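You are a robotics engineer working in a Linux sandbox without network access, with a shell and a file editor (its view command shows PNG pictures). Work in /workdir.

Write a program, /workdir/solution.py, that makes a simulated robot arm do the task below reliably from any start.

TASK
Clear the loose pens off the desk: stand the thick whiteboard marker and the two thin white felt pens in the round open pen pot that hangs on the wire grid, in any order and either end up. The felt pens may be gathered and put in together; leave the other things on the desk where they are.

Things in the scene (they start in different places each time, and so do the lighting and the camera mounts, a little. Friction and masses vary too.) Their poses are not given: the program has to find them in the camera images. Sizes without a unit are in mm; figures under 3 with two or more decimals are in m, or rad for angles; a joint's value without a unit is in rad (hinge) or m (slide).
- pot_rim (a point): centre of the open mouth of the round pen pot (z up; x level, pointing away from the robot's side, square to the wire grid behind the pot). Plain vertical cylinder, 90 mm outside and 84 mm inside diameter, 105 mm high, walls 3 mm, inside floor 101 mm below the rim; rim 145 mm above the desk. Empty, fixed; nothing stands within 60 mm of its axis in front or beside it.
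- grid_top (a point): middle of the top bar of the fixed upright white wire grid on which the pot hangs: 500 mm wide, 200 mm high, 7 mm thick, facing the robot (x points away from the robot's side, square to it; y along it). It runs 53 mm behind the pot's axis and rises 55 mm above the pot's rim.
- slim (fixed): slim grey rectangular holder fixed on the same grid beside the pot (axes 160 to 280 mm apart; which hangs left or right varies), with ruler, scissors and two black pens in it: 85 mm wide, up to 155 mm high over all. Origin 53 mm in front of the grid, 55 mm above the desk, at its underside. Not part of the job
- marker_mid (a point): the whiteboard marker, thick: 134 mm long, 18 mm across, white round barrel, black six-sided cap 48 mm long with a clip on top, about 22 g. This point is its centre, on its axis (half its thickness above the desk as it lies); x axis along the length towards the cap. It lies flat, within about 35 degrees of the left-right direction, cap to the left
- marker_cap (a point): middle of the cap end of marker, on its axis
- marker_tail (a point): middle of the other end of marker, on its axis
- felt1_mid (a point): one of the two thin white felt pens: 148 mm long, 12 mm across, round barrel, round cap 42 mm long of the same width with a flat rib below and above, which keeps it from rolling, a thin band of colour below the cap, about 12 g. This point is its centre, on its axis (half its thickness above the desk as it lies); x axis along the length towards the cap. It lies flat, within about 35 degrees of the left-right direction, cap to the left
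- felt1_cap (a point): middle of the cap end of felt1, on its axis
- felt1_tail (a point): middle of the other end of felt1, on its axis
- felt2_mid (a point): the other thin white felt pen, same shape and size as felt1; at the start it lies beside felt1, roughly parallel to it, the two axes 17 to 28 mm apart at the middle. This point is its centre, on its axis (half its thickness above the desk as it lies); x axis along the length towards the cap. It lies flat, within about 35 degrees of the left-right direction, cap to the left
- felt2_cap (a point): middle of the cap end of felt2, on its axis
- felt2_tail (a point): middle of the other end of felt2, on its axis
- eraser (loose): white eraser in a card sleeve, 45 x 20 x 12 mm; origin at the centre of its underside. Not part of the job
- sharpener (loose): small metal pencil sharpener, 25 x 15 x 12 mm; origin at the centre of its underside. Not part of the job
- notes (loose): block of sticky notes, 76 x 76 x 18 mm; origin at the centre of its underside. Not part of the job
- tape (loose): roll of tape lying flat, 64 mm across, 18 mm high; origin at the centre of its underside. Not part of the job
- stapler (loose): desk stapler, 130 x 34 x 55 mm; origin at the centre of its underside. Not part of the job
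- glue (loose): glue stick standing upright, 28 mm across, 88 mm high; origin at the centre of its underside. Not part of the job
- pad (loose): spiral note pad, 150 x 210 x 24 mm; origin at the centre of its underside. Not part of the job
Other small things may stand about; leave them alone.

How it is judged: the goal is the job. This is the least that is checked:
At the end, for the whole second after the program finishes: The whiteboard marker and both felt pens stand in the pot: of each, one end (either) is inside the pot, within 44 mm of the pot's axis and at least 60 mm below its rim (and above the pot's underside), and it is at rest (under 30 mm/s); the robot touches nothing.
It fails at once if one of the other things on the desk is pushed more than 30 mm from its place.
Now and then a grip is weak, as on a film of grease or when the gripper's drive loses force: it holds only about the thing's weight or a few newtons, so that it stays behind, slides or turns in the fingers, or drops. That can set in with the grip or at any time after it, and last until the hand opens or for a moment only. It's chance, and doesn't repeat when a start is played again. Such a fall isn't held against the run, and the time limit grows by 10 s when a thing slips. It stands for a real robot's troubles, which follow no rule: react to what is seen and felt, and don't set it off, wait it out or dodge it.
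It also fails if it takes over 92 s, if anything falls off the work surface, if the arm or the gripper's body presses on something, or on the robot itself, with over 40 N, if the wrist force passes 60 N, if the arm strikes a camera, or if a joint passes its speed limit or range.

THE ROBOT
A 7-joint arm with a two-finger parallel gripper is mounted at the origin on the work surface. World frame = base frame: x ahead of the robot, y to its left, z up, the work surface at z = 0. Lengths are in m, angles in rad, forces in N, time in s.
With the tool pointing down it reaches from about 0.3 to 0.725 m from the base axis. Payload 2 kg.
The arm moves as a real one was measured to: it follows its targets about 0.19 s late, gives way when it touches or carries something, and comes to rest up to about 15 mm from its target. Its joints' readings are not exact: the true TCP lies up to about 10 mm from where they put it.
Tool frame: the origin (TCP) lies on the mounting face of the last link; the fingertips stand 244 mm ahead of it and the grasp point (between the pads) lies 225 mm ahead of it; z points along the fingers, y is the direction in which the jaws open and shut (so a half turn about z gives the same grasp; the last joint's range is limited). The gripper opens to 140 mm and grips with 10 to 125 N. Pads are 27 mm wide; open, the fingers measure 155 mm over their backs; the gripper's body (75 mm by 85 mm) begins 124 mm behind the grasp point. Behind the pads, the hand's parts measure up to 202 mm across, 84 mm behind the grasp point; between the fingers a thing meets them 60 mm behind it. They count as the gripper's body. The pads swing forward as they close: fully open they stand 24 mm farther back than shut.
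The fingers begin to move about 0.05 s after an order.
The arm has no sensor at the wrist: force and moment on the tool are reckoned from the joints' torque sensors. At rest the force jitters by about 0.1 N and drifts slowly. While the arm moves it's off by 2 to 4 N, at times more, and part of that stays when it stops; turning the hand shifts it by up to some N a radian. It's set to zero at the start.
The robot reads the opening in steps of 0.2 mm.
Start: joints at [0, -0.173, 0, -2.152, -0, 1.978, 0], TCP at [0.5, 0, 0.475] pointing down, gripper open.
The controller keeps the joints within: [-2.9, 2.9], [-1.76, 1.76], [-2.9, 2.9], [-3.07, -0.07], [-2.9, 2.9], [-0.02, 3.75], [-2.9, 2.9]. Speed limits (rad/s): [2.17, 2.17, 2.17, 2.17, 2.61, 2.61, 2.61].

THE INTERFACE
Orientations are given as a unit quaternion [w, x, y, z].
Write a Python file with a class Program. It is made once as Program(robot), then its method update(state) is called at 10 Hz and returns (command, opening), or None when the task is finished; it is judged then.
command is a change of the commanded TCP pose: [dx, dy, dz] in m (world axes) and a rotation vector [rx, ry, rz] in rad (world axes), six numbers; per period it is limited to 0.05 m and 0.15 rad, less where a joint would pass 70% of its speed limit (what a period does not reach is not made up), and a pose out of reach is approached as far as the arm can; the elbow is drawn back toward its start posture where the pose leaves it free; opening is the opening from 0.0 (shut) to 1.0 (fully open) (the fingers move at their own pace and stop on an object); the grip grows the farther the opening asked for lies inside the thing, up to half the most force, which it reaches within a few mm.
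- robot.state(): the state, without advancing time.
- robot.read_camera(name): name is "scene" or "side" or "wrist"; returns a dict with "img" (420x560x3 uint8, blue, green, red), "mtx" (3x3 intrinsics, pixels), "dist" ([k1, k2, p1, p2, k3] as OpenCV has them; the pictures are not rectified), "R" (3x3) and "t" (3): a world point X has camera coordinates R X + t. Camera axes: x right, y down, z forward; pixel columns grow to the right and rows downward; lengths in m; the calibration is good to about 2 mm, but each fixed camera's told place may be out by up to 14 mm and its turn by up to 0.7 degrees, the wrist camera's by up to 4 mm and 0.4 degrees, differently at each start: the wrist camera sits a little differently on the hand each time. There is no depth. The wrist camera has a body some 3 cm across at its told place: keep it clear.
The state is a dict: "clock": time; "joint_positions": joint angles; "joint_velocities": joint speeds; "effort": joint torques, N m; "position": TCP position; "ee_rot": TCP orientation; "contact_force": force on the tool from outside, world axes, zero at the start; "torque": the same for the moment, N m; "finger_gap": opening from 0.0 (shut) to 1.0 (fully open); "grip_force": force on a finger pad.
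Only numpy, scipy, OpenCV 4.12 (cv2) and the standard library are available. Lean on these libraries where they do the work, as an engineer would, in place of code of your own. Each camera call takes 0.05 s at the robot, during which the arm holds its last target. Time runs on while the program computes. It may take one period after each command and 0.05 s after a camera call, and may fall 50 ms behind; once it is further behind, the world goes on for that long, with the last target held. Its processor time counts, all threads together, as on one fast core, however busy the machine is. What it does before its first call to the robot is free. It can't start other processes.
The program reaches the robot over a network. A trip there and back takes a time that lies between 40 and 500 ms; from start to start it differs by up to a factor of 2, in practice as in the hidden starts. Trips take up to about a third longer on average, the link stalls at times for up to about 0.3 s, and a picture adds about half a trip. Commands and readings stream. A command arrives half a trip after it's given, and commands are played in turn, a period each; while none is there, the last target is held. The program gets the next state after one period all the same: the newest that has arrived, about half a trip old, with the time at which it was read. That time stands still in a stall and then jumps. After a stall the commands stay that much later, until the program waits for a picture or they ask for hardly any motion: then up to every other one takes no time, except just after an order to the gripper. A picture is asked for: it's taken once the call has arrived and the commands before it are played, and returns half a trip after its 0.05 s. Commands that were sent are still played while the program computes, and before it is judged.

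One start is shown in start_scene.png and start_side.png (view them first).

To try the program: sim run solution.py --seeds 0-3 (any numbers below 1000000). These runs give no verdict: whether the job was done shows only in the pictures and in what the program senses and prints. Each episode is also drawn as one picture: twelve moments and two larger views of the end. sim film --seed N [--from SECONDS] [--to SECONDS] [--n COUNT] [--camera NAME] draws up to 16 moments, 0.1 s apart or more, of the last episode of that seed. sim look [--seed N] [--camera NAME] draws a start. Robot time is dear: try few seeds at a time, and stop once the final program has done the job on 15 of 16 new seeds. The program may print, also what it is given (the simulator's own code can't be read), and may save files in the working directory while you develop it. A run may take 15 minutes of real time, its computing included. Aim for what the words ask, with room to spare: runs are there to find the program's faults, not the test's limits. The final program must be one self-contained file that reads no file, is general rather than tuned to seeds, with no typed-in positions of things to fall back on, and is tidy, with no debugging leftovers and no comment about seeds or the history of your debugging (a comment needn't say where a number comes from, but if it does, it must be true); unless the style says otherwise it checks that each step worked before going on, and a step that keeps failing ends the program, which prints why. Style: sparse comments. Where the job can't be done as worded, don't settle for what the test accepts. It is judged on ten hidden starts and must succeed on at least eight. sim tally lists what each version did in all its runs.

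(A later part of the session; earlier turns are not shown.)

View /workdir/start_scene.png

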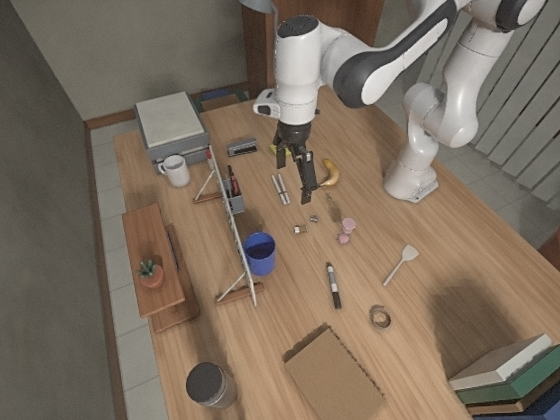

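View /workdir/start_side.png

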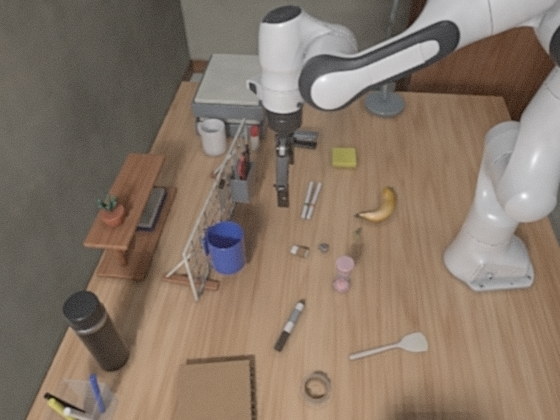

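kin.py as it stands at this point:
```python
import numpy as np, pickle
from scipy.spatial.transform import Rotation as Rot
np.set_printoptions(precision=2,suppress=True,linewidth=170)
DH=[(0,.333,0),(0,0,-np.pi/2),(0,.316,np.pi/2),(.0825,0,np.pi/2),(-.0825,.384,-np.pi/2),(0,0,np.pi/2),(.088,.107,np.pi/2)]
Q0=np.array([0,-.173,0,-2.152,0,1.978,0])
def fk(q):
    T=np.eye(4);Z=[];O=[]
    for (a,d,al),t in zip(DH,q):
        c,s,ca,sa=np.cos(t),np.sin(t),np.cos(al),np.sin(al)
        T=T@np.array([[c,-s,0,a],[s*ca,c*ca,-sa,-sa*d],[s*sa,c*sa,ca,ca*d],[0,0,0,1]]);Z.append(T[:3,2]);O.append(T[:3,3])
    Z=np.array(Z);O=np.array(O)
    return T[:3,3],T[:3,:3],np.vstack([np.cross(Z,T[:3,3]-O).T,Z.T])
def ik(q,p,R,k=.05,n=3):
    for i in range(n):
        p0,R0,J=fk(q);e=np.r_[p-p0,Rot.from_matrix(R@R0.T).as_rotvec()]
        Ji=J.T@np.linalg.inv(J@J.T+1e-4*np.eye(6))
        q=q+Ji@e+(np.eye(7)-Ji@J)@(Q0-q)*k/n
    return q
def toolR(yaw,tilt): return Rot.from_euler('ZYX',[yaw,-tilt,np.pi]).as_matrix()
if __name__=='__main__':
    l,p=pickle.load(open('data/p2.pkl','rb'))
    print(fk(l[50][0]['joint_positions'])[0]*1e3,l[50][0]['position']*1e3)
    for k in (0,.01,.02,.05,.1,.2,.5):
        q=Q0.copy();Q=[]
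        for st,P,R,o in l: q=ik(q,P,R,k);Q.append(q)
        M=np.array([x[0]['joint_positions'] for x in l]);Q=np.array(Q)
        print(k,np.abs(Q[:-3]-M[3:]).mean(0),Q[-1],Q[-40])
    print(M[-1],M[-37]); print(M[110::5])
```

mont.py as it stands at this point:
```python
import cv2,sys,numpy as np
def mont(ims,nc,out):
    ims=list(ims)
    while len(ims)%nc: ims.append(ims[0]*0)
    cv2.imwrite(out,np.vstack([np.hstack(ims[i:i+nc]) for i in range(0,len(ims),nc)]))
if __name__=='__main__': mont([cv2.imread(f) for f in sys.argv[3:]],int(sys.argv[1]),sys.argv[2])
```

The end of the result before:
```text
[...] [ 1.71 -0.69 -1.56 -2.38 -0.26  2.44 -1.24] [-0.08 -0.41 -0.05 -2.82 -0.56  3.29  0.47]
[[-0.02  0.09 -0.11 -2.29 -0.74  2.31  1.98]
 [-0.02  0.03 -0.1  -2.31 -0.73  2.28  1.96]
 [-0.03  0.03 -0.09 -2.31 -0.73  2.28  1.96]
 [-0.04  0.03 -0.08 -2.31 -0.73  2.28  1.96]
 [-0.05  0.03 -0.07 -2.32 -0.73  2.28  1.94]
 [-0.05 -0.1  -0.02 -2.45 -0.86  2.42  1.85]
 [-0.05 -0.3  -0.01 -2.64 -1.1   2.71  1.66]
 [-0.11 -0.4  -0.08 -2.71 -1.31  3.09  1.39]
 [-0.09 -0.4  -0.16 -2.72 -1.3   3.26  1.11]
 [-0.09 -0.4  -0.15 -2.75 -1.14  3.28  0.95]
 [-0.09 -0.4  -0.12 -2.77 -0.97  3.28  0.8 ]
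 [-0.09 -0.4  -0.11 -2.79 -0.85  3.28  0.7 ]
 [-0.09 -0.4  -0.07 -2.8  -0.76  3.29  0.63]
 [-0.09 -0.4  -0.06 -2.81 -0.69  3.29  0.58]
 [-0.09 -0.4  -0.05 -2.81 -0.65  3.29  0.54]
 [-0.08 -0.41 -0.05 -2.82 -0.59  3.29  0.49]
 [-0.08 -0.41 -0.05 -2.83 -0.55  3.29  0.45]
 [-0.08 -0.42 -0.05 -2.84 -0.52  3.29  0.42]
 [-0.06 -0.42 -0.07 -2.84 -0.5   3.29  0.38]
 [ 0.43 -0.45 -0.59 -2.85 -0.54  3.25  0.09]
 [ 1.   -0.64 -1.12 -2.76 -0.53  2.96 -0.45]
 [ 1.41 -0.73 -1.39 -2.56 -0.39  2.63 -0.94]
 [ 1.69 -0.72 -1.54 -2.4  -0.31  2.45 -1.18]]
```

```bash
cd /workdir; cat > k2.py <<'E'
from kin import *
V=np.array([2.17]*4+[2.61]*3)
def mv(q,a,b,T):
    a=np.array(a,float);b=np.array(b,float);n=int(T*10);m=0;Q=[]
    for i in range(1,n+1):
        u=i/n;u=u*u*(3-2*u);x=a+(b-a)*u;R=toolR(*np.radians(x[3:]))
        q2=ik(q,x[:3]-R[:,2]*.24,R,.02,2);m=max(m,(abs(q2-q)*10/V).max());q=q2;Q.append(q)
    return q,m,np.array(Q)
for py in (.22,):
  for yaw in (55,90,125,-55,-90,-125):
    for poty in (-.14,.14):
      for az in (0,30,50):
        az*=np.sign(yaw)
        S=[.55,0,.3,0,0];A=[.48,py,.09,yaw,-35];B=[.48,py,0,yaw,-35];C=[.62,poty,.29,az,45];D=[.62,poty,.16,az,45]
        q,_,_=mv(Q0,[.5,0,.235,0,0],S,1);o=[];al=[]
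        for a,b,T in((S,A,2),(A,B,1),(B,A,1),(A,C,2.5),(C,D,1),(D,C,1),(C,S,1.5)):
            q,m,Q=mv(q,a,b,T);o.append(m);al.append(Q)
        Q=np.vstack(al)
        print(yaw,poty,az,np.array(o)[[0,3,4,6]],'pick',al[1][-1],'ins',al[4][-1],'q4min %.2f q6max %.2f q7 %.2f'%(Q[:,3].min(),Q[:,5].max(),abs(Q[:,6]).max()),'end',q[[0,2]])
E
python3 k2.py
```

```text
55 -0.14 0 [0.26 0.35 1.54 0.46] pick [ 0.42  0.78  0.19 -1.45 -0.34  1.63 -0.24] ins [ 1.39 -0.47 -1.46 -2.52  1.11  3.46 -1.46] q4min -2.56 q6max 3.46 q7 1.53 end [-0.11  0.11]
55 -0.14 30 [0.26 0.35 0.22 0.71] pick [ 0.42  0.78  0.19 -1.45 -0.34  1.63 -0.24] ins [-0.08  0.05 -0.36 -2.31  1.25  2.46 -1.95] q4min -2.31 q6max 2.46 q7 1.95 end [-0.14  0.14]
55 -0.14 50 [0.26 0.45 0.14 0.84] pick [ 0.42  0.78  0.19 -1.45 -0.34  1.63 -0.24] ins [-0.29  0.23 -0.27 -2.06  1.04  2.11 -2.07] q4min -2.18 q6max 2.27 q7 2.07 end [-0.17  0.17]
55 0.14 0 [0.26 0.37 1.03 0.46] pick [ 0.42  0.78  0.19 -1.45 -0.34  1.63 -0.24] ins [-1.29 -0.36  1.47 -2.62 -0.54  3.4   0.9 ] q4min -2.62 q6max 3.40 q7 0.93 end [-0.03  0.03]
55 0.14 30 [0.26 0.31 0.58 0.52] pick [ 0.42  0.78  0.19 -1.45 -0.34  1.63 -0.24] ins [ 0.49 -0.03 -0.23 -2.42  1.69  2.96 -1.89] q4min -2.49 q6max 2.97 q7 1.89 end [-0.13  0.13]
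55 0.14 50 [0.26 0.37 0.24 0.7 ] pick [ 0.42  0.78  0.19 -1.45 -0.34  1.63 -0.24] ins [ 0.15  0.02 -0.1  -2.36  1.31  2.57 -1.91] q4min -2.36 q6max 2.57 q7 1.91 end [-0.16  0.16]
90 -0.14 0 [0.21 0.32 0.98 0.46] pick [ 0.47  0.59  0.26 -1.81 -0.62  1.88 -0.51] ins [ 0.56 -0.02 -0.7  -2.4   1.82  3.05 -1.93] q4min -2.55 q6max 3.13 q7 1.93 end [-0.14  0.14]
90 -0.14 30 [0.21 0.34 0.22 0.71] pick [ 0.47  0.59  0.26 -1.81 -0.62  1.88 -0.51] ins [-0.14  0.05 -0.3  -2.31  1.24  2.47 -1.95] q4min -2.31 q6max 2.47 q7 1.95 end [-0.17  0.17]
90 -0.14 50 [0.21 0.36 0.14 0.83] pick [ 0.47  0.59  0.26 -1.81 -0.62  1.88 -0.51] ins [-0.33  0.22 -0.23 -2.07  1.03  2.11 -2.07] q4min -2.18 q6max 2.26 q7 2.07 end [-0.2  0.2]
90 0.14 0 [0.21 0.48 0.85 0.47] pick [ 0.47  0.59  0.26 -1.81 -0.62  1.88 -0.51] ins [-1.27 -0.33  1.49 -2.64 -0.34  3.4   0.71] q4min -2.64 q6max 3.40 q7 0.72 end [-0.13  0.13]
90 0.14 30 [0.21 0.31 0.54 0.52] pick [ 0.47  0.59  0.26 -1.81 -0.62  1.88 -0.51] ins [ 0.37 -0.03 -0.11 -2.42  1.69  2.95 -1.88] q4min -2.49 q6max 2.96 q7 1.88 end [-0.18  0.18]
90 0.14 50 [0.21 0.36 0.23 0.69] pick [ 0.47  0.59  0.26 -1.81 -0.62  1.88 -0.51] ins [ 0.08  0.02 -0.03 -2.36  1.31  2.58 -1.91] q4min -2.36 q6max 2.58 q7 1.91 end [-0.2   0.19]
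125 -0.14 0 [0.33 0.36 0.91 0.45] pick [ 0.43  0.37  0.3  -2.22 -0.96  2.22 -0.72] ins [ 0.36 -0.02 -0.51 -2.4   1.82  3.04 -1.93] q4min -2.54 q6max 3.10 q7 1.93 end [-0.19  0.18]
125 -0.14 30 [0.33 0.37 0.22 0.71] pick [ 0.43  0.37  0.3  -2.22 -0.96  2.22 -0.72] ins [-0.18  0.05 -0.26 -2.31  1.24  2.47 -1.94] q4min -2.31 q6max 2.47 q7 1.94 end [-0.19  0.19]
125 -0.14 50 [0.33 0.38 0.14 0.83] pick [ 0.43  0.37  0.3  -2.22 -0.96  2.22 -0.72] ins [-0.35  0.22 -0.21 -2.07  1.03  2.11 -2.07] q4min -2.23 q6max 2.26 q7 2.07 end [-0.21  0.21]
125 0.14 0 [0.33 0.6  0.76 0.47] pick [ 0.43  0.37  0.3  -2.22 -0.96  2.22 -0.72] ins [-1.26 -0.32  1.52 -2.65 -0.2   3.39  0.59] q4min -2.65 q6max 3.39 q7 0.98 end [-0.21  0.2 ]
125 0.14 30 [0.33 0.36 0.51 0.53] pick [ 0.43  0.37  0.3  -2.22 -0.96  2.22 -0.72] ins [ 0.3  -0.03 -0.04 -2.42  1.69  2.95 -1.88] q4min -2.49 q6max 2.96 q7 1.88 end [-0.22  0.22]
125 0.14 50 [0.33 0.37 0.23 0.69] pick [ 0.43  0.37  0.3  -2.22 -0.96  2.22 -0.72] ins [ 0.05  0.02  0.   -2.36  1.31  2.58 -1.91] q4min -2.36 q6max 2.58 q7 1.91 end [-0.22  0.21]
-55 -0.14 0 [0.27 0.47 0.8  0.47] pick [ 0.06  0.48  0.08 -2.    0.58  2.09  0.7 ] ins [ 1.26 -0.32 -1.5  -2.65  0.27  3.4  -0.65] q4min -2.65 q6max 3.40 q7 0.80 end [ 0.17 -0.16]
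-55 -0.14 -30 [0.27 0.29 0.54 0.52] pick [ 0.06  0.48  0.08 -2.    0.58  2.09  0.7 ] ins [-0.38 -0.03  0.12 -2.42 -1.69  2.95  1.88] q4min -2.49 q6max 2.96 q7 1.88 end [ 0.18 -0.18]
-55 -0.14 -50 [0.27 0.34 0.23 0.7 ] pick [ 0.06  0.48  0.08 -2.    0.58  2.09  0.7 ] ins [-0.1   0.02  0.05 -2.36 -1.31  2.58  1.91] q4min -2.36 q6max 2.58 q7 1.91 end [ 0.18 -0.18]
-55 0.14 0 [0.27 0.33 0.92 0.45] pick [ 0.06  0.48  0.08 -2.    0.58  2.09  0.7 ] ins [-0.38 -0.02  0.52 -2.4  -1.82  3.04  1.93] q4min -2.54 q6max 3.10 q7 1.93 end [ 0.18 -0.18]
-55 0.14 -30 [0.27 0.34 0.21 0.71] pick [ 0.06  0.48  0.08 -2.    0.58  2.09  0.7 ] ins [ 0.22  0.05  0.22 -2.32 -1.24  2.47  1.94] q4min -2.32 q6max 2.47 q7 1.94 end [ 0.22 -0.21]
-55 0.14 -50 [0.27 0.36 0.14 0.83] pick [ 0.06  0.48  0.08 -2.    0.58  2.09  0.7 ] ins [ 0.4   0.22  0.16 -2.07 -1.02  2.12  2.06] q4min -2.18 q6max 2.26 q7 2.06 end [ 0.24 -0.24]
-90 -0.14 0 [0.39 0.6  0.75 0.47] pick [ 0.07  0.27  0.1  -2.37  1.04  2.46  0.84] ins [ 1.26 -0.31 -1.52 -2.65  0.18  3.39 -0.57] q4min -2.65 q6max 3.39 q7 1.14 end [ 0.22 -0.21]
-90 -0.14 -30 [0.39 0.37 0.53 0.53] pick [ 0.07  0.27  0.1  -2.37  1.04  2.46  0.84] ins [-0.33 -0.03  0.08 -2.42 -1.69  2.95  1.88] q4min -2.49 q6max 2.96 q7 1.88 end [ 0.2 -0.2]
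-90 -0.14 -50 [0.39 0.38 0.23 0.69] pick [ 0.07  0.27  0.1  -2.37  1.04  2.46  0.84] ins [-0.09  0.02  0.04 -2.36 -1.31  2.58  1.91] q4min -2.40 q6max 2.58 q7 1.91 end [ 0.19 -0.19]
-90 0.14 0 [0.39 0.38 0.88 0.45] pick [ 0.07  0.27  0.1  -2.37  1.04  2.46  0.84] ins [-0.29 -0.02  0.44 -2.4  -1.82  3.04  1.93] q4min -2.54 q6max 3.09 q7 1.93 end [ 0.21 -0.2 ]
-90 0.14 -30 [0.39 0.38 0.21 0.71] pick [ 0.07  0.27  0.1  -2.37  1.04  2.46  0.84] ins [ 0.22  0.05  0.22 -2.32 -1.24  2.47  1.94] q4min -2.40 q6max 2.47 q7 1.94 end [ 0.22 -0.21]
-90 0.14 -50 [0.39 0.4  0.14 0.83] pick [ 0.07  0.27  0.1  -2.37  1.04  2.46  0.84] ins [ 0.39  0.22  0.17 -2.07 -1.02  2.12  2.06] q4min -2.40 q6max 2.46 q7 2.06 end [ 0.24 -0.23]
-125 -0.14 0 [0.57 0.73 0.74 0.47] pick [ 0.22  0.16  0.16 -2.54  1.83  2.83  0.79] ins [ 1.26 -0.31 -1.53 -2.65  0.15  3.39 -0.54] q4min -2.66 q6max 3.39 q7 1.56 end [ 0.24 -0.23]
-125 -0.14 -30 [0.57 0.61 0.53 0.53] pick [ 0.22  0.16  0.16 -2.54  1.83  2.83  0.79] ins [-0.35 -0.03  0.09 -2.42 -1.69  2.95  1.88] q4min -2.66 q6max 2.96 q7 1.88 end [ 0.19 -0.19]
-125 -0.14 -50 [0.57 0.62 0.24 0.7 ] pick [ 0.22  0.16  0.16 -2.54  1.83  2.83  0.79] ins [-0.12  0.02  0.07 -2.36 -1.31  2.58  1.91] q4min -2.66 q6max 2.83 q7 1.91 end [ 0.17 -0.17]
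-125 0.14 0 [0.57 0.62 0.88 0.45] pick [ 0.22  0.16  0.16 -2.54  1.83  2.83  0.79] ins [-0.31 -0.02  0.45 -2.4  -1.82  3.04  1.93] q4min -2.66 q6max 3.09 q7 1.93 end [ 0.2 -0.2]
-125 0.14 -30 [0.57 0.62 0.22 0.71] pick [ 0.22  0.16  0.16 -2.54  1.83  2.83  0.79] ins [ 0.18  0.05  0.26 -2.31 -1.24  2.47  1.94] q4min -2.66 q6max 2.83 q7 1.94 end [ 0.2  -0.19]
-125 0.14 -50 [0.57 0.63 0.14 0.83] pick [ 0.22  0.16  0.16 -2.54  1.83  2.83  0.79] ins [ 0.34  0.22  0.22 -2.07 -1.03  2.11  2.07] q4min -2.66 q6max 2.83 q7 2.07 end [ 0.2 -0.2]
```

```bash
cd /workdir; mkdir -p looks; cp pics/look_*.png looks/; cat > c1.py <<'E'
import pickle,cv2,glob,numpy as np
from mont import mont
l,p=pickle.load(open('data/p2.pkl','rb'))
d=pickle.load(open(sorted(glob.glob('data/start*'))[1],'rb'))
ims=[p[0][1]['img'],p[4][1]['img'],cv2.imread('looks/look_15.png'),d['scene']['img'],d['side']['img']]
o=[]
for im in ims:
    f=np.log(cv2.GaussianBlur(im.astype(np.float32),(0,0),1)+4)
    a=f[...,2]-f[...,0]; g=f[...,1]-(f[...,2]+f[...,0])/2
    print(np.median(a),np.median(g),np.percentile(a,[40,60,80,95]))
    o+=[im]+[cv2.applyColorMap(np.clip(x,0,255).astype(np.uint8),cv2.COLORMAP_TURBO) for x in ((a+.2)*255,g*600+128)]
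mont(o,3,'m.png')
E
python3 c1.py
```

View /workdir/m.png

```text
0.2926817 0.0009789467 [0.28192196 0.30260468 0.3243165  0.3534246 ]
0.28517866 0.0006737709 [0.27618771 0.29317484 0.31074619 0.34000931]
0.27468872 -0.0048804283 [0.25985231 0.28399649 0.30140924 0.32442386]
0.11474562 0.009246349 [0.07773886 0.34375591 0.40638275 0.46567452]
0.34030318 -0.0050058365 [0.13260679 0.37149439 0.4085042  0.55275779]
```

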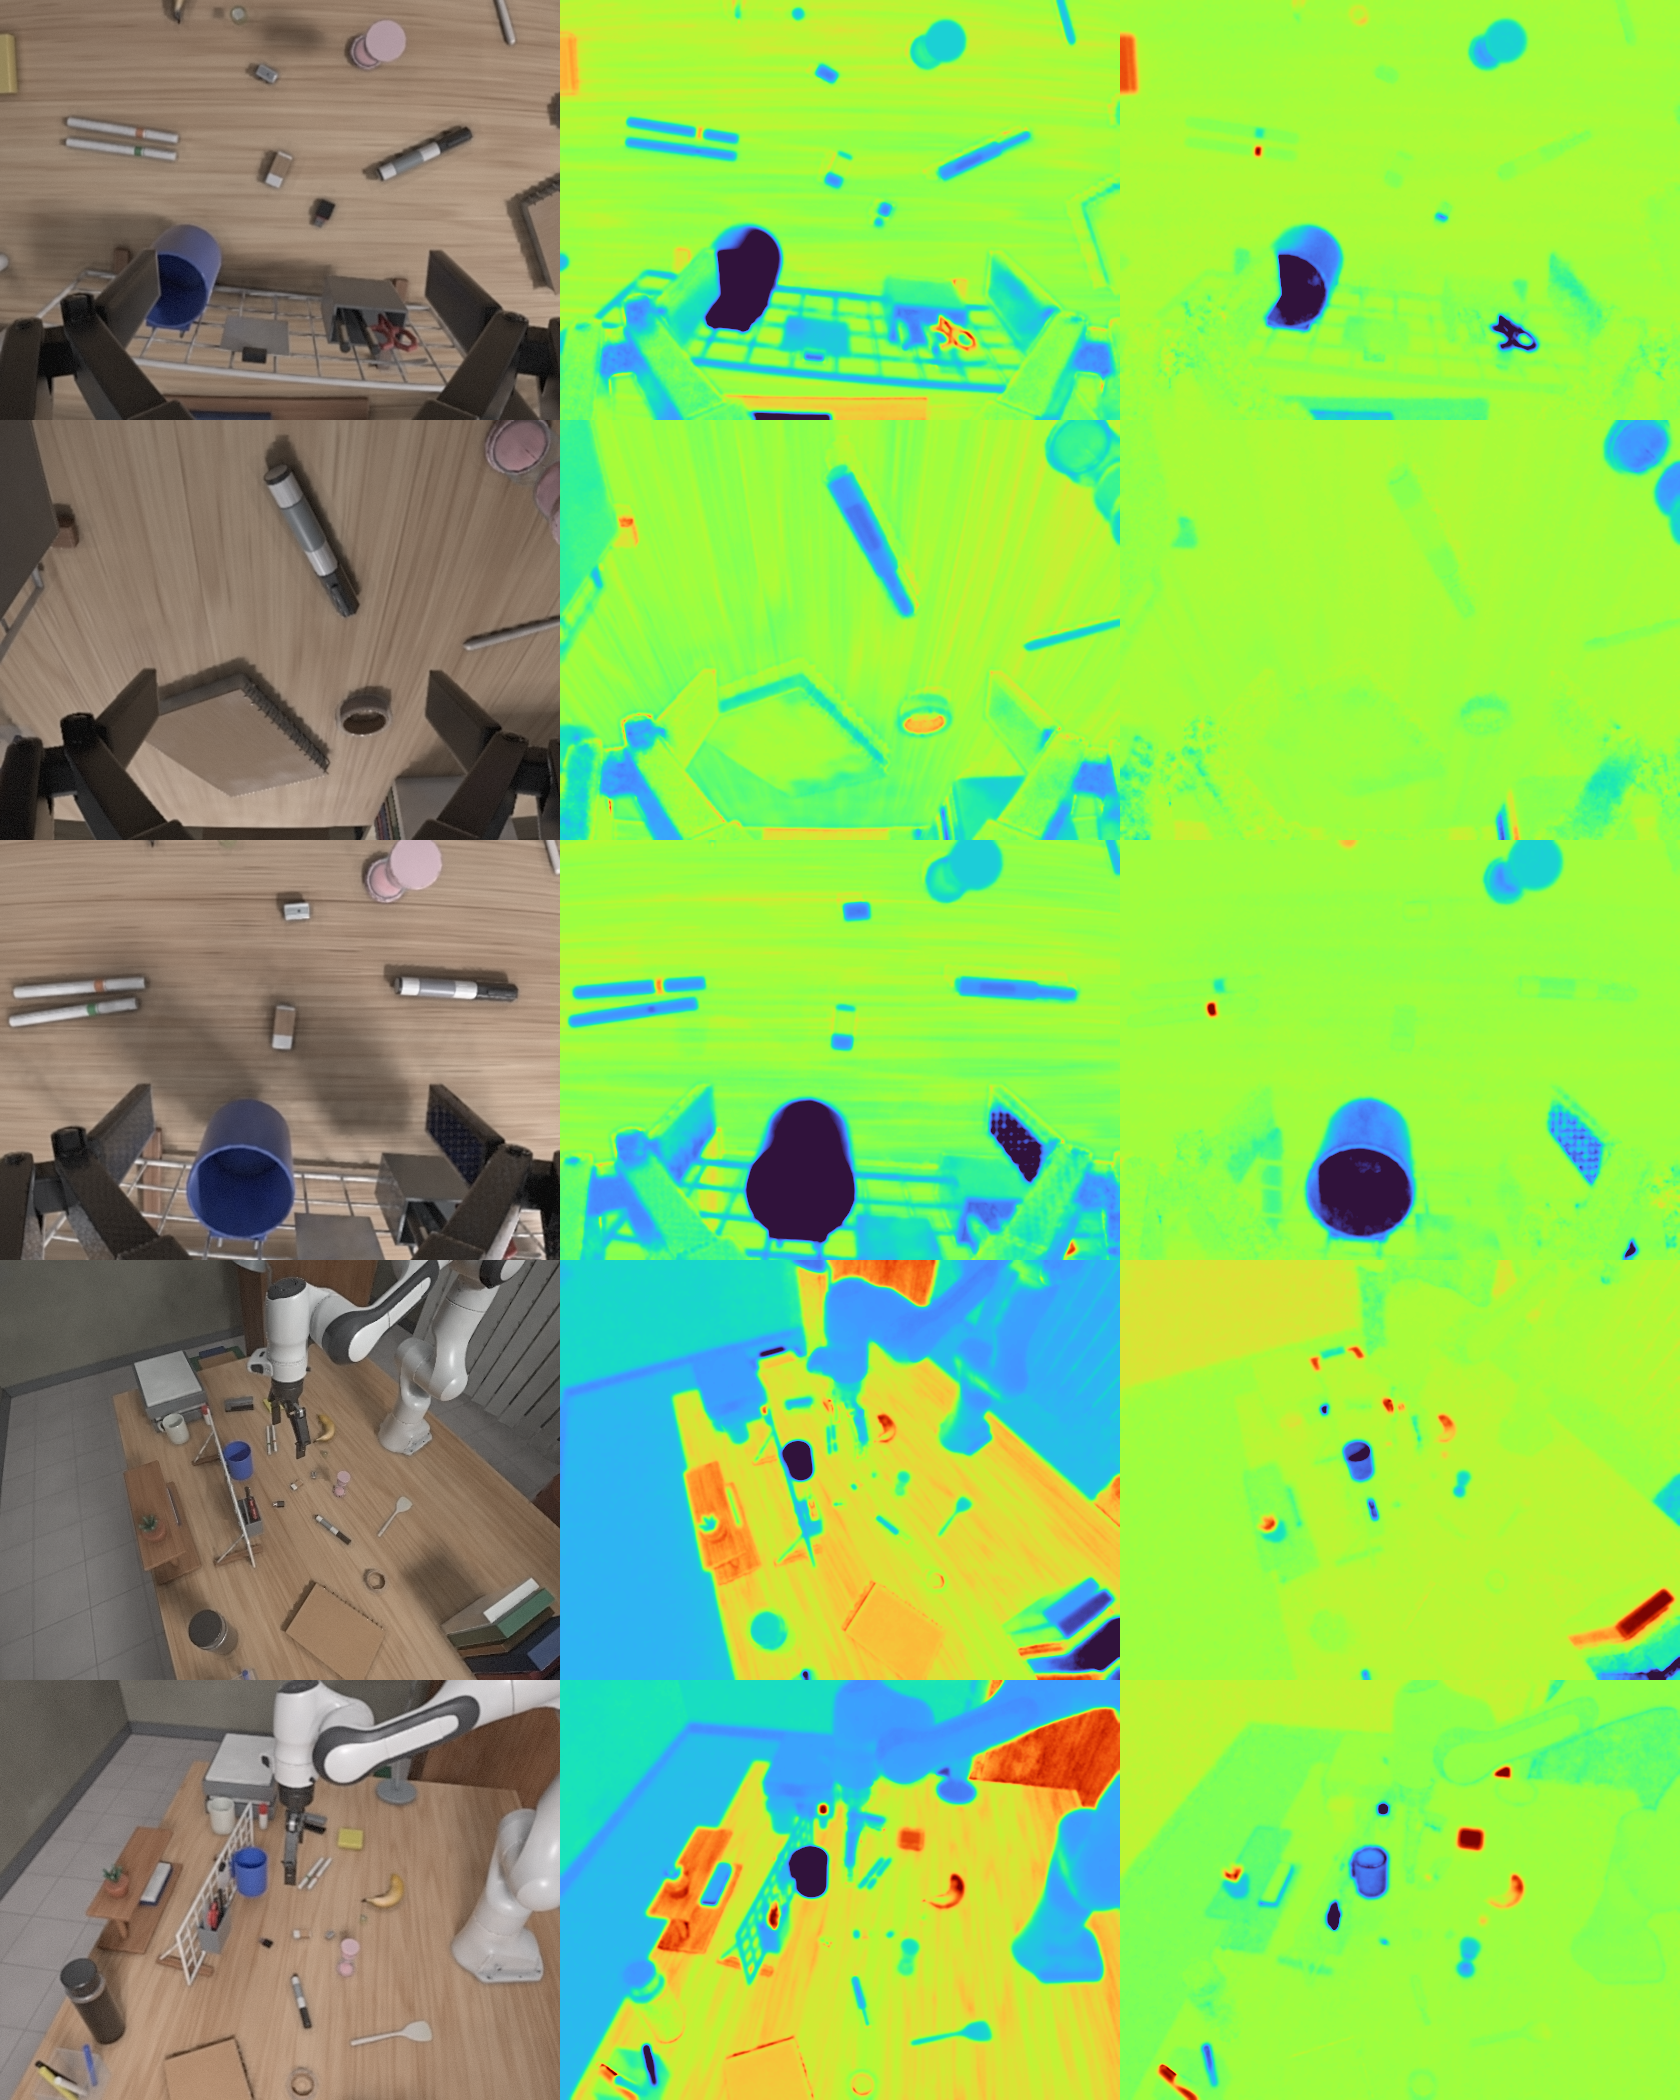

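```bash
cd /workdir; cat > p1.py <<'E'
"""Stand the marker and the two felt pens in the pot that hangs on the wire grid.

A pose is [x, y, z, yaw, tilt] of the point between the fingertips. A pen is
pinched with the hand leaning along it, so that leaning the other way over the
pot brings it upright.
"""
from dataclasses import dataclass

import cv2
import numpy as np
from scipy.optimize import least_squares, minimize
from scipy.spatial.transform import Rotation

cv2.setNumThreads(1)
rad = np.radians
UP = np.array([0.0, 0.0, 1.0])

TIP, PAD_HALF, FULL_GAP = 0.244, 0.0135, 0.140
POT_R, POT_INNER, RIM_Z, POT_BASE_Z = 0.045, 0.042, 0.145, 0.040
GRID_BACK, GRID_TOP = 0.053, 0.200
LENGTH = {"marker": 0.134, "felt": 0.148}
WIDTH = {"marker": 0.018, "felt": 0.012}
BAND = 0.027  # from a felt pen's middle to its colour band

PANDA = [(0, .333, 0), (0, 0, -1), (0, .316, 1), (.0825, 0, 1),
         (-.0825, .384, -1), (0, 0, 1), (.088, .107, 1)]  # a, d, quarter turns
Q_START = np.array([0, -.173, 0, -2.152, 0, 1.978, 0])
Q_MIN = np.array([-2.9, -1.76, -2.9, -3.07, -2.9, -.02, -2.9])
Q_MAX = np.array([2.9, 1.76, 2.9, -.07, 2.9, 3.75, 2.9])
Q_SPEED = np.array([2.17] * 4 + [2.61] * 3)


class Failure(Exception):
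    pass


def heading(angle):
    return np.array([np.cos(angle), np.sin(angle), 0.0])


def wrap(angle):
    return (angle + np.pi) % (2 * np.pi) - np.pi


def tool_rot(yaw, tilt):
    """Positive tilt swings the fingers towards heading(yaw), away from the camera."""
    h, s, c = heading(yaw), np.sin(tilt), np.cos(tilt)
    return np.column_stack([c * h + s * UP, [h[1], -h[0], 0.0], s * h - c * UP])


def rotvec(matrix):
    return cv2.Rodrigues(matrix)[0].ravel()


def hand_spheres(gap):
    """Rows of x, y, z, radius in the tool frame, measured from the shut fingertips."""
    g = 500 * gap
    back = 100 * (1 - np.sqrt(1 - (g / 100 - .05) ** 2))
    finger = [(g + 4, -6 - back, 6), (g + 4, -18 - back, 7), (g + 5, -32 - back, 8),
              (g + 7, -46 - back, 10), (g + 12, -62 - back, 13), (g + 19, -80 - back, 14),
              (.7 * g + 30, -106 - .7 * back, 15), (.35 * g + 43, -135, 15), (54, -165, 15)]
    rows = [(x, side * y, z, r) for y, z, r in finger for side in (-1, 1) for x in (-8, 8)]
    rows += [(0, 0, -185, 48), (0, 0, -230, 48), (0, 0, -290, 60), (0, 0, -360, 65),
             (-81, 0, -224, 25), (55, 55, -275, 35), (55, -55, -275, 35)]
    return np.array(rows) / 1000


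def forward_kinematics(q):
    frame, axes, origins = np.eye(4), [], []
    for (a, d, sa), angle in zip(PANDA, q):
        c, s, ca = np.cos(angle), np.sin(angle), 1 - abs(sa)
        frame = frame @ np.array([[c, -s, 0, a], [s * ca, c * ca, -sa, -sa * d],
                                  [s * sa, c * sa, ca, ca * d], [0, 0, 0, 1]])
        axes.append(frame[:3, 2])
        origins.append(frame[:3, 3])
    axes, tcp = np.array(axes), frame[:3, 3]
    return tcp, frame[:3, :3], np.vstack([np.cross(axes, tcp - origins).T, axes.T])


def predict_joints(q, poses):
    """Joint path that a controller with a lazy elbow takes through the poses."""
    path = [np.asarray(q)]
    for pose in poses:
        q, rot = path[-1], tool_rot(*pose[3:])
        for _ in range(2):
            tcp, now, jac = forward_kinematics(q)
            error = np.r_[pose[:3] - TIP * rot[:, 2] - tcp, rotvec(rot @ now.T)]
            pull = 0.01 * (Q_START - q)
            q = q + pull + jac.T @ np.linalg.solve(jac @ jac.T + 1e-3 * np.eye(6), error - jac @ pull)
        path.append(q)
    return np.array(path)


@dataclass
class Pen:
    kind: str
    mid: np.ndarray
    angle: float
    score: float = 0.0

    def axis(self, count=15):
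        return self.mid + np.outer(np.linspace(-.5, .5, count), LENGTH[self.kind] * heading(self.angle))


class View:
    """A calibrated picture. The desk's wood is warm in light and in shadow; the pens are not."""

    def __init__(self, shot, hand=None):
        self.img = shot["img"]
        self.K, self.dist = np.array(shot["mtx"]), np.array(shot["dist"], float)
        self.R, self.t = np.array(shot["R"]), np.array(shot["t"])
        self.eye = -self.R.T @ self.t
        self.log = np.log(cv2.GaussianBlur(self.img.astype(np.float32), (0, 0), 0.8) + 4)
        b, g, r = cv2.split(self.log)
        self.warm, self.green, light = r - b, g - (r + b) / 2, (r + g + b) / 3
        self.hidden = np.zeros(b.shape, np.uint8)
        if hand is not None:
            self.paint(self.hidden, hand[:, :3], hand[:, 3] + 0.004, 1)
        wood = (self.warm > 0.18) & (self.hidden == 0)
        self.wood = float(np.median(self.warm[wood])) if wood.any() else 0.3
        self.light = light - (float(np.median(light[wood])) if wood.any() else light.mean())
        self.blue = ((self.warm < -0.12) & (self.green < 0.03) & (self.hidden == 0)).astype(np.uint8)
        self.grey = np.clip((self.wood - self.warm) / self.wood * 1.6 - 0.35, 0, 1)
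        self.grey *= (1 - self.blue) * (1 - self.hidden)
        self.vivid = np.maximum(self.warm - self.wood, 2 * self.green)

    def project(self, points):
        cam = np.asarray(points) @ self.R.T + self.t
        depth = np.maximum(cam[..., 2], 1e-3)
        xy = cam[..., :2] / depth[..., None]
        r2 = np.minimum((xy ** 2).sum(-1, keepdims=True), 1.5)
        xy = xy * (1 + self.dist[0] * r2 + self.dist[1] * r2 ** 2)
        return xy * self.K.diagonal()[:2] + self.K[:2, 2], depth

    def on_plane(self, pixels, z):
        xy = cv2.undistortPoints(np.float64(pixels).reshape(-1, 1, 2), self.K, self.dist)[:, 0]
        rays = np.c_[xy, np.ones(len(xy))] @ self.R
        return self.eye + rays * ((z - self.eye[2]) / np.minimum(rays[:, 2:], -0.05))

    def sample(self, layer, points, outside=0.0):
        uv = np.float32(self.project(points)[0])
        values = cv2.remap(layer, uv.reshape(-1, uv.shape[-2], 2), None, cv2.INTER_LINEAR,
                           borderValue=outside)
        return values.reshape(uv.shape[:-1] + layer.shape[2:])

    def paint(self, mask, centres, radii, value):
        uv, depth = self.project(centres)
        for (u, v), d, r in zip(uv, depth, np.broadcast_to(radii, depth.shape)):
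            if d > 2 * r and d > 0.06:
                cv2.circle(mask, (round(u), round(v)), round(self.K[0, 0] * r / d), value, -1)

    def map_clutter(self, pens):
        """Distance in pixels from everything that is neither bare desk nor one of the pens."""
        mask = np.uint8((abs(self.warm - self.wood) > 0.1) | (abs(self.green) > 0.045) | (self.light < -1.2))
        for pen in pens:
            self.paint(mask, pen.axis(30), WIDTH[pen.kind] / 2 + 0.005, 0)
        mask = cv2.morphologyEx(mask, cv2.MORPH_OPEN, np.ones((2, 2), np.uint8)) | self.hidden
        mask[[0, -1]] = mask[:, [0, -1]] = 1
        self.free = cv2.distanceTransform(1 - mask, cv2.DIST_L2, 3)

    def clearance(self, points):
        return self.sample(self.free, points) * self.project(points)[1] / self.K[0, 0]


def strip(along, across):
    return np.stack(np.meshgrid(along, across), -1).reshape(-1, 2)


def pen_template(kind):
    """Sample points (along, across) on a pen, beside it and beyond its ends, with their weights."""
    half, r = LENGTH[kind] / 2, WIDTH[kind] / 2
    along, core = np.linspace(-half + .003, half - .003, 28), np.linspace(-r + .002, r - .002, 3)
    parts = [(strip(along, core), 1.0), (strip(along, [-r - .0025, r + .0025]), -0.5),
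             (strip([-half - .006, -half - .003, half + .003, half + .006], core), -0.3)]
    return np.vstack([p for p, _ in parts]), np.concatenate([np.full(len(p), w / len(p)) for p, w in parts])


TEMPLATE = {kind: pen_template(kind) for kind in LENGTH}


def on_pen(mid, angle, points):
    return mid + points @ np.array([heading(angle), heading(angle + np.pi / 2)])


def fit_pen(view, kind, mid, angle):
    points, weights = TEMPLATE[kind]
    mid = np.r_[mid[:2], WIDTH[kind] / 2]

    def placed(x):
        return mid + x[0] * heading(angle) + x[1] * heading(angle + np.pi / 2), angle + 15 * x[2]

    fit = minimize(lambda x: -weights @ view.sample(view.grey, on_pen(*placed(x), points)), np.zeros(3),
                   method="Nelder-Mead", options=dict(xatol=3e-4, fatol=1e-2, maxfev=70,
                   initial_simplex=np.vstack([np.zeros(3), np.diag([.006, .002, .002])])))
    return Pen(kind, *placed(fit.x), -fit.fun)


def confirm_pen(view, pen):
    """Check the pen's markings, and point its angle at the cap."""
    def level(layer, angle, start, stop):
        return view.sample(layer, on_pen(pen.mid, angle, strip(np.linspace(start, stop, 12), [-.002, 0, .002])))

    for angle in (pen.angle, pen.angle + np.pi):
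        barrel = np.percentile(level(view.light, angle, -.06, .012), 75)
        cap = np.median(level(view.light, angle, .036, .062))
        if pen.kind == "marker":
            good = barrel - cap > 0.55 and barrel > -0.6
        else:
            band = np.sort(level(view.vivid, angle, BAND - .009, BAND + .009))[-4]
            good = band > 0.06 and abs(barrel - cap) < 0.5 and barrel > -0.6
        if good and pen.score > 0.45:
            pen.angle = wrap(angle)
            return True
    return False


def find_pens(view, centre, reach):
    """Pens lying within reach of centre: a bar filter proposes, the template and the markings decide."""
    cell = 0.0025
    n = 2 * int(reach / cell) + 1
    ticks = (np.arange(n) - n // 2) * cell
    xs, ys = np.meshgrid(centre[0] + ticks, centre[1] + ticks)
    plan = view.sample(view.grey, np.dstack([xs, ys, np.full_like(xs, 0.007)]))
    proposals = []
    for degrees in range(0, 180, 5):
        turn = cv2.getRotationMatrix2D((n // 2, n // 2), degrees, 1)
        turned = cv2.warpAffine(plan, turn, (n, n))
        bar, end = cv2.blur(turned, (55, 3)), cv2.blur(turned, (3, 3))
        score = (bar - 0.25 * (np.roll(bar, 5, 0) + np.roll(bar, -5, 0))
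                 - 0.15 * (np.roll(end, 33, 1) + np.roll(end, -33, 1)))
        peaks = (score > 0.45) & (score >= cv2.dilate(score, np.ones((5, 25), np.uint8)))
        for row, col in np.argwhere(peaks):
            mid = on_pen(np.r_[centre[:2], 0], rad(degrees), np.array([ticks[col], ticks[row]]))
            proposals.append((score[row, col], mid, rad(degrees)))

    def covered(mid, angle, others):
        line = Pen("marker", mid, angle).axis()[:, None, :2]
        return any((np.linalg.norm(line - o.axis(40)[:, :2], axis=2).min(1) < 0.008).mean() > 0.5 for o in others)

    pens, tried = [], []
    for _, mid, angle in sorted(proposals, key=lambda p: -p[0])[:60]:
        if len(tried) < 12 and not covered(mid, angle, pens + tried):
            tried.append(Pen("felt", mid, angle))
            for kind in LENGTH:
                pen = fit_pen(view, kind, mid, angle)
                if confirm_pen(view, pen) and not covered(pen.mid, pen.angle, pens):
                    pens.append(pen)
                    break
    return pens


CIRCLE = np.array([heading(a) for a in np.linspace(0, 2 * np.pi, 48, endpoint=False)])


def pot_outline(view, rim):
    ring = rim + POT_R * CIRCLE
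    uv = view.project(np.vstack([ring, ring - (RIM_Z - POT_BASE_Z) * UP]))[0]
    return cv2.convexHull(np.float32(uv))


def find_pot(view, guess=None):
    """Centre of the pot's mouth, from the outline of the blue cylinder; None if it does not fit."""
    blue = cv2.morphologyEx(view.blue, cv2.MORPH_OPEN, np.ones((5, 5), np.uint8))
    if guess is not None:
        near = cv2.fillConvexPoly(np.zeros_like(blue), np.int32(pot_outline(view, guess)), 1)
        blue &= cv2.dilate(near, np.ones((71, 71), np.uint8))
    contours = cv2.findContours(blue, cv2.RETR_EXTERNAL, cv2.CHAIN_APPROX_NONE)[0]
    contour = max(contours, key=cv2.contourArea, default=None)
    if contour is None or cv2.contourArea(contour) < 1000:
        return None
    blocked = view.hidden.copy()
    blocked[[0, -1]] = blocked[:, [0, -1]] = 1
    blocked = cv2.dilate(blocked, np.ones((7, 7), np.uint8))
    edge = contour[::4, 0]
    edge = edge[blocked[edge[:, 1], edge[:, 0]] == 0].astype(float)
    if len(edge) < 20:
        return None
    if guess is None:
        guess = view.on_plane(contour.mean(0), 0.1)[0] * [1, 1, 0] + RIM_Z * UP

    def misfit(shift):
        outline = pot_outline(view, guess + shift - 1)
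        pixels = [cv2.pointPolygonTest(outline, tuple(p), True) - 0.5 for p in edge]
        return np.r_[pixels, (shift[2] - 1) / 0.006]

    fit = least_squares(misfit, np.ones(3), diff_step=2e-4, loss="soft_l1", x_scale=0.01, max_nfev=12)
    fit = least_squares(misfit, fit.x, diff_step=2e-4, loss="cauchy", x_scale=0.01, max_nfev=10)
    return guess + fit.x - 1 if (abs(fit.fun) < 2).mean() > 0.55 else None


def find_grid(view, rim):
    """Heading square to the grid: that at which its top bar lies on a white line."""
    angles, backs = np.meshgrid(rad(np.arange(-30, 30.1, 0.5)), GRID_BACK + np.arange(-.012, .0121, .002))
    across = np.linspace(-0.25, 0.25, 80)[:, None]
    bars = np.array([rim + b * heading(a) + (GRID_TOP - RIM_Z) * UP + across * heading(a + np.pi / 2)
                     for a, b in zip(angles.ravel(), backs.ravel())])
    white = view.grey * (view.light > -0.5)
    return angles.ravel()[view.sample(white, bars).mean(1).argmax()]
E
cat > t1.py <<'E'
import pickle,glob,time
from p1 import *
from mont import mont
np.set_printoptions(precision=4,suppress=True)
def hand(st):
    R=Rotation.from_quat(st['ee_rot'],scalar_first=True).as_matrix(); h=hand_spheres(st['finger_gap']*.14)
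    return np.c_[st['position']+R[:,2]*TIP+h[:,:3]@R.T,h[:,3]]
l,p=pickle.load(open('data/p2.pkl','rb'))
d=pickle.load(open(sorted(glob.glob('data/start*'))[1],'rb'))
S=[(x[1],x[3]) for x in p]+[(dict(d['wrist'],img=cv2.imread(f)),d['st']) for f in sorted(glob.glob('looks/*'))[:7]]
o=[]
for sh,st in S:
    t=time.time();v=View(sh,hand(st));t1=time.time();P=find_pens(v,np.array([.5,0]),.45);t2=time.time();r=find_pot(v);t3=time.time()
    im=v.img.copy();im[v.hidden>0,1]+=40
    for q in P:
        u=np.int32(v.project(q.axis(2))[0]);cv2.arrowedLine(im,u[0],u[1],(0,0,255) if q.kind=='felt' else (0,255,0),1)
    g=0
    if r is not None:
        cv2.polylines(im,[np.int32(pot_outline(v,r))],1,(0,255,255));g=find_grid(v,r)
        cv2.polylines(im,[np.int32(v.project(r+.053*heading(g)+.055*UP+np.linspace(-.25,.25,20)[:,None]*heading(g+np.pi/2))[0])],0,(0,0,255))
    print([(q.kind,q.mid[:2],round(q.score,2)) for q in P],r,round(np.degrees(g)),np.diff([t,t1,t2,t3,time.time()]))
    o.append(im)
mont(o,3,'m.png')
E
python3 t1.py
```

View /workdir/m.png

```text
[('felt', array([ 0.4782, -0.2223]), np.float64(0.87)), ('marker', array([0.4859, 0.1874]), np.float64(0.76)), ('felt', array([ 0.453 , -0.2185]), np.float64(0.82)), ('marker', array([0.7167, 0.1344]), np.float64(0.46))] [ 0.624  -0.1314  0.141 ] -6 [0.0189 0.1421 0.013  0.0291]
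[('felt', array([ 0.4822, -0.2215]), np.float64(0.85)), ('felt', array([ 0.457 , -0.2178]), np.float64(0.79))] None 0 [0.0054 0.1085 0.0137 0.0014]
[('felt', array([ 0.4808, -0.2193]), np.float64(0.86))] None 0 [0.0049 0.0726 0.0109 0.0012]
[] [ 0.6195 -0.1168  0.149 ] 20 [0.0038 0.1293 0.0138 0.0245]
[('marker', array([0.4733, 0.1986]), np.float64(0.8))] None 0 [0.0047 0.0614 0.0002 0.001 ]
[('felt', array([ 0.4838, -0.2017]), np.float64(0.91)), ('marker', array([0.4717, 0.196 ]), np.float64(0.81)), ('felt', array([ 0.459 , -0.2061]), np.float64(0.83))] [ 0.6353 -0.0693  0.1521] 30 [0.004  0.1226 0.0155 0.0236]
[('marker', array([0.4639, 0.2303]), np.float64(0.82)), ('felt', array([ 0.4739, -0.2009]), np.float64(0.86)), ('felt', array([ 0.4574, -0.2192]), np.float64(0.75)), ('marker', array([ 0.7316, -0.0877]), np.float64(0.48))] None 0 [0.0044 0.118  0.0103 0.0011]
[('felt', array([ 0.4764, -0.232 ]), np.float64(0.86)), ('marker', array([0.488 , 0.2504]), np.float64(0.79)), ('felt', array([ 0.4524, -0.2184]), np.float64(0.77))] None 0 [0.0048 0.097  0.0151 0.001 ]
[('marker', array([0.4867, 0.2259]), np.float64(0.78)), ('felt', array([ 0.4816, -0.2522]), np.float64(0.93)), ('felt', array([ 0.4641, -0.2374]), np.float64(0.81)), ('marker', array([0.7728, 0.0703]), np.float64(0.47))] [ 0.6583 -0.1279  0.1337] 30 [0.0039 0.1145 0.0116 0.0229]
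[('felt', array([ 0.4735, -0.1759]), np.float64(0.93)), ('marker', array([0.4657, 0.1629]), np.float64(0.81)), ('felt', array([ 0.456 , -0.1926]), np.float64(0.84)), ('marker', array([ 0.7172, -0.0949]), np.float64(0.46))] None 0 [0.004  0.1102 0.0119 0.0012]
[('felt', array([ 0.4874, -0.2405]), np.float64(0.86)), ('marker', array([0.4622, 0.1872]), np.float64(0.84)), ('felt', array([ 0.4602, -0.2308]), np.float64(0.8)), ('marker', array([0.7286, 0.1567]), np.float64(0.47))] [ 0.6214 -0.0398  0.1495] 28 [0.0043 0.1132 0.0137 0.0216]
[('felt', array([ 0.4501, -0.1773]), np.float64(0.93)), ('marker', array([0.4704, 0.2333]), np.float64(0.78)), ('felt', array([ 0.4263, -0.1635]), np.float64(0.84))] None 0 [0.004  0.085  0.0164 0.001 ]
```

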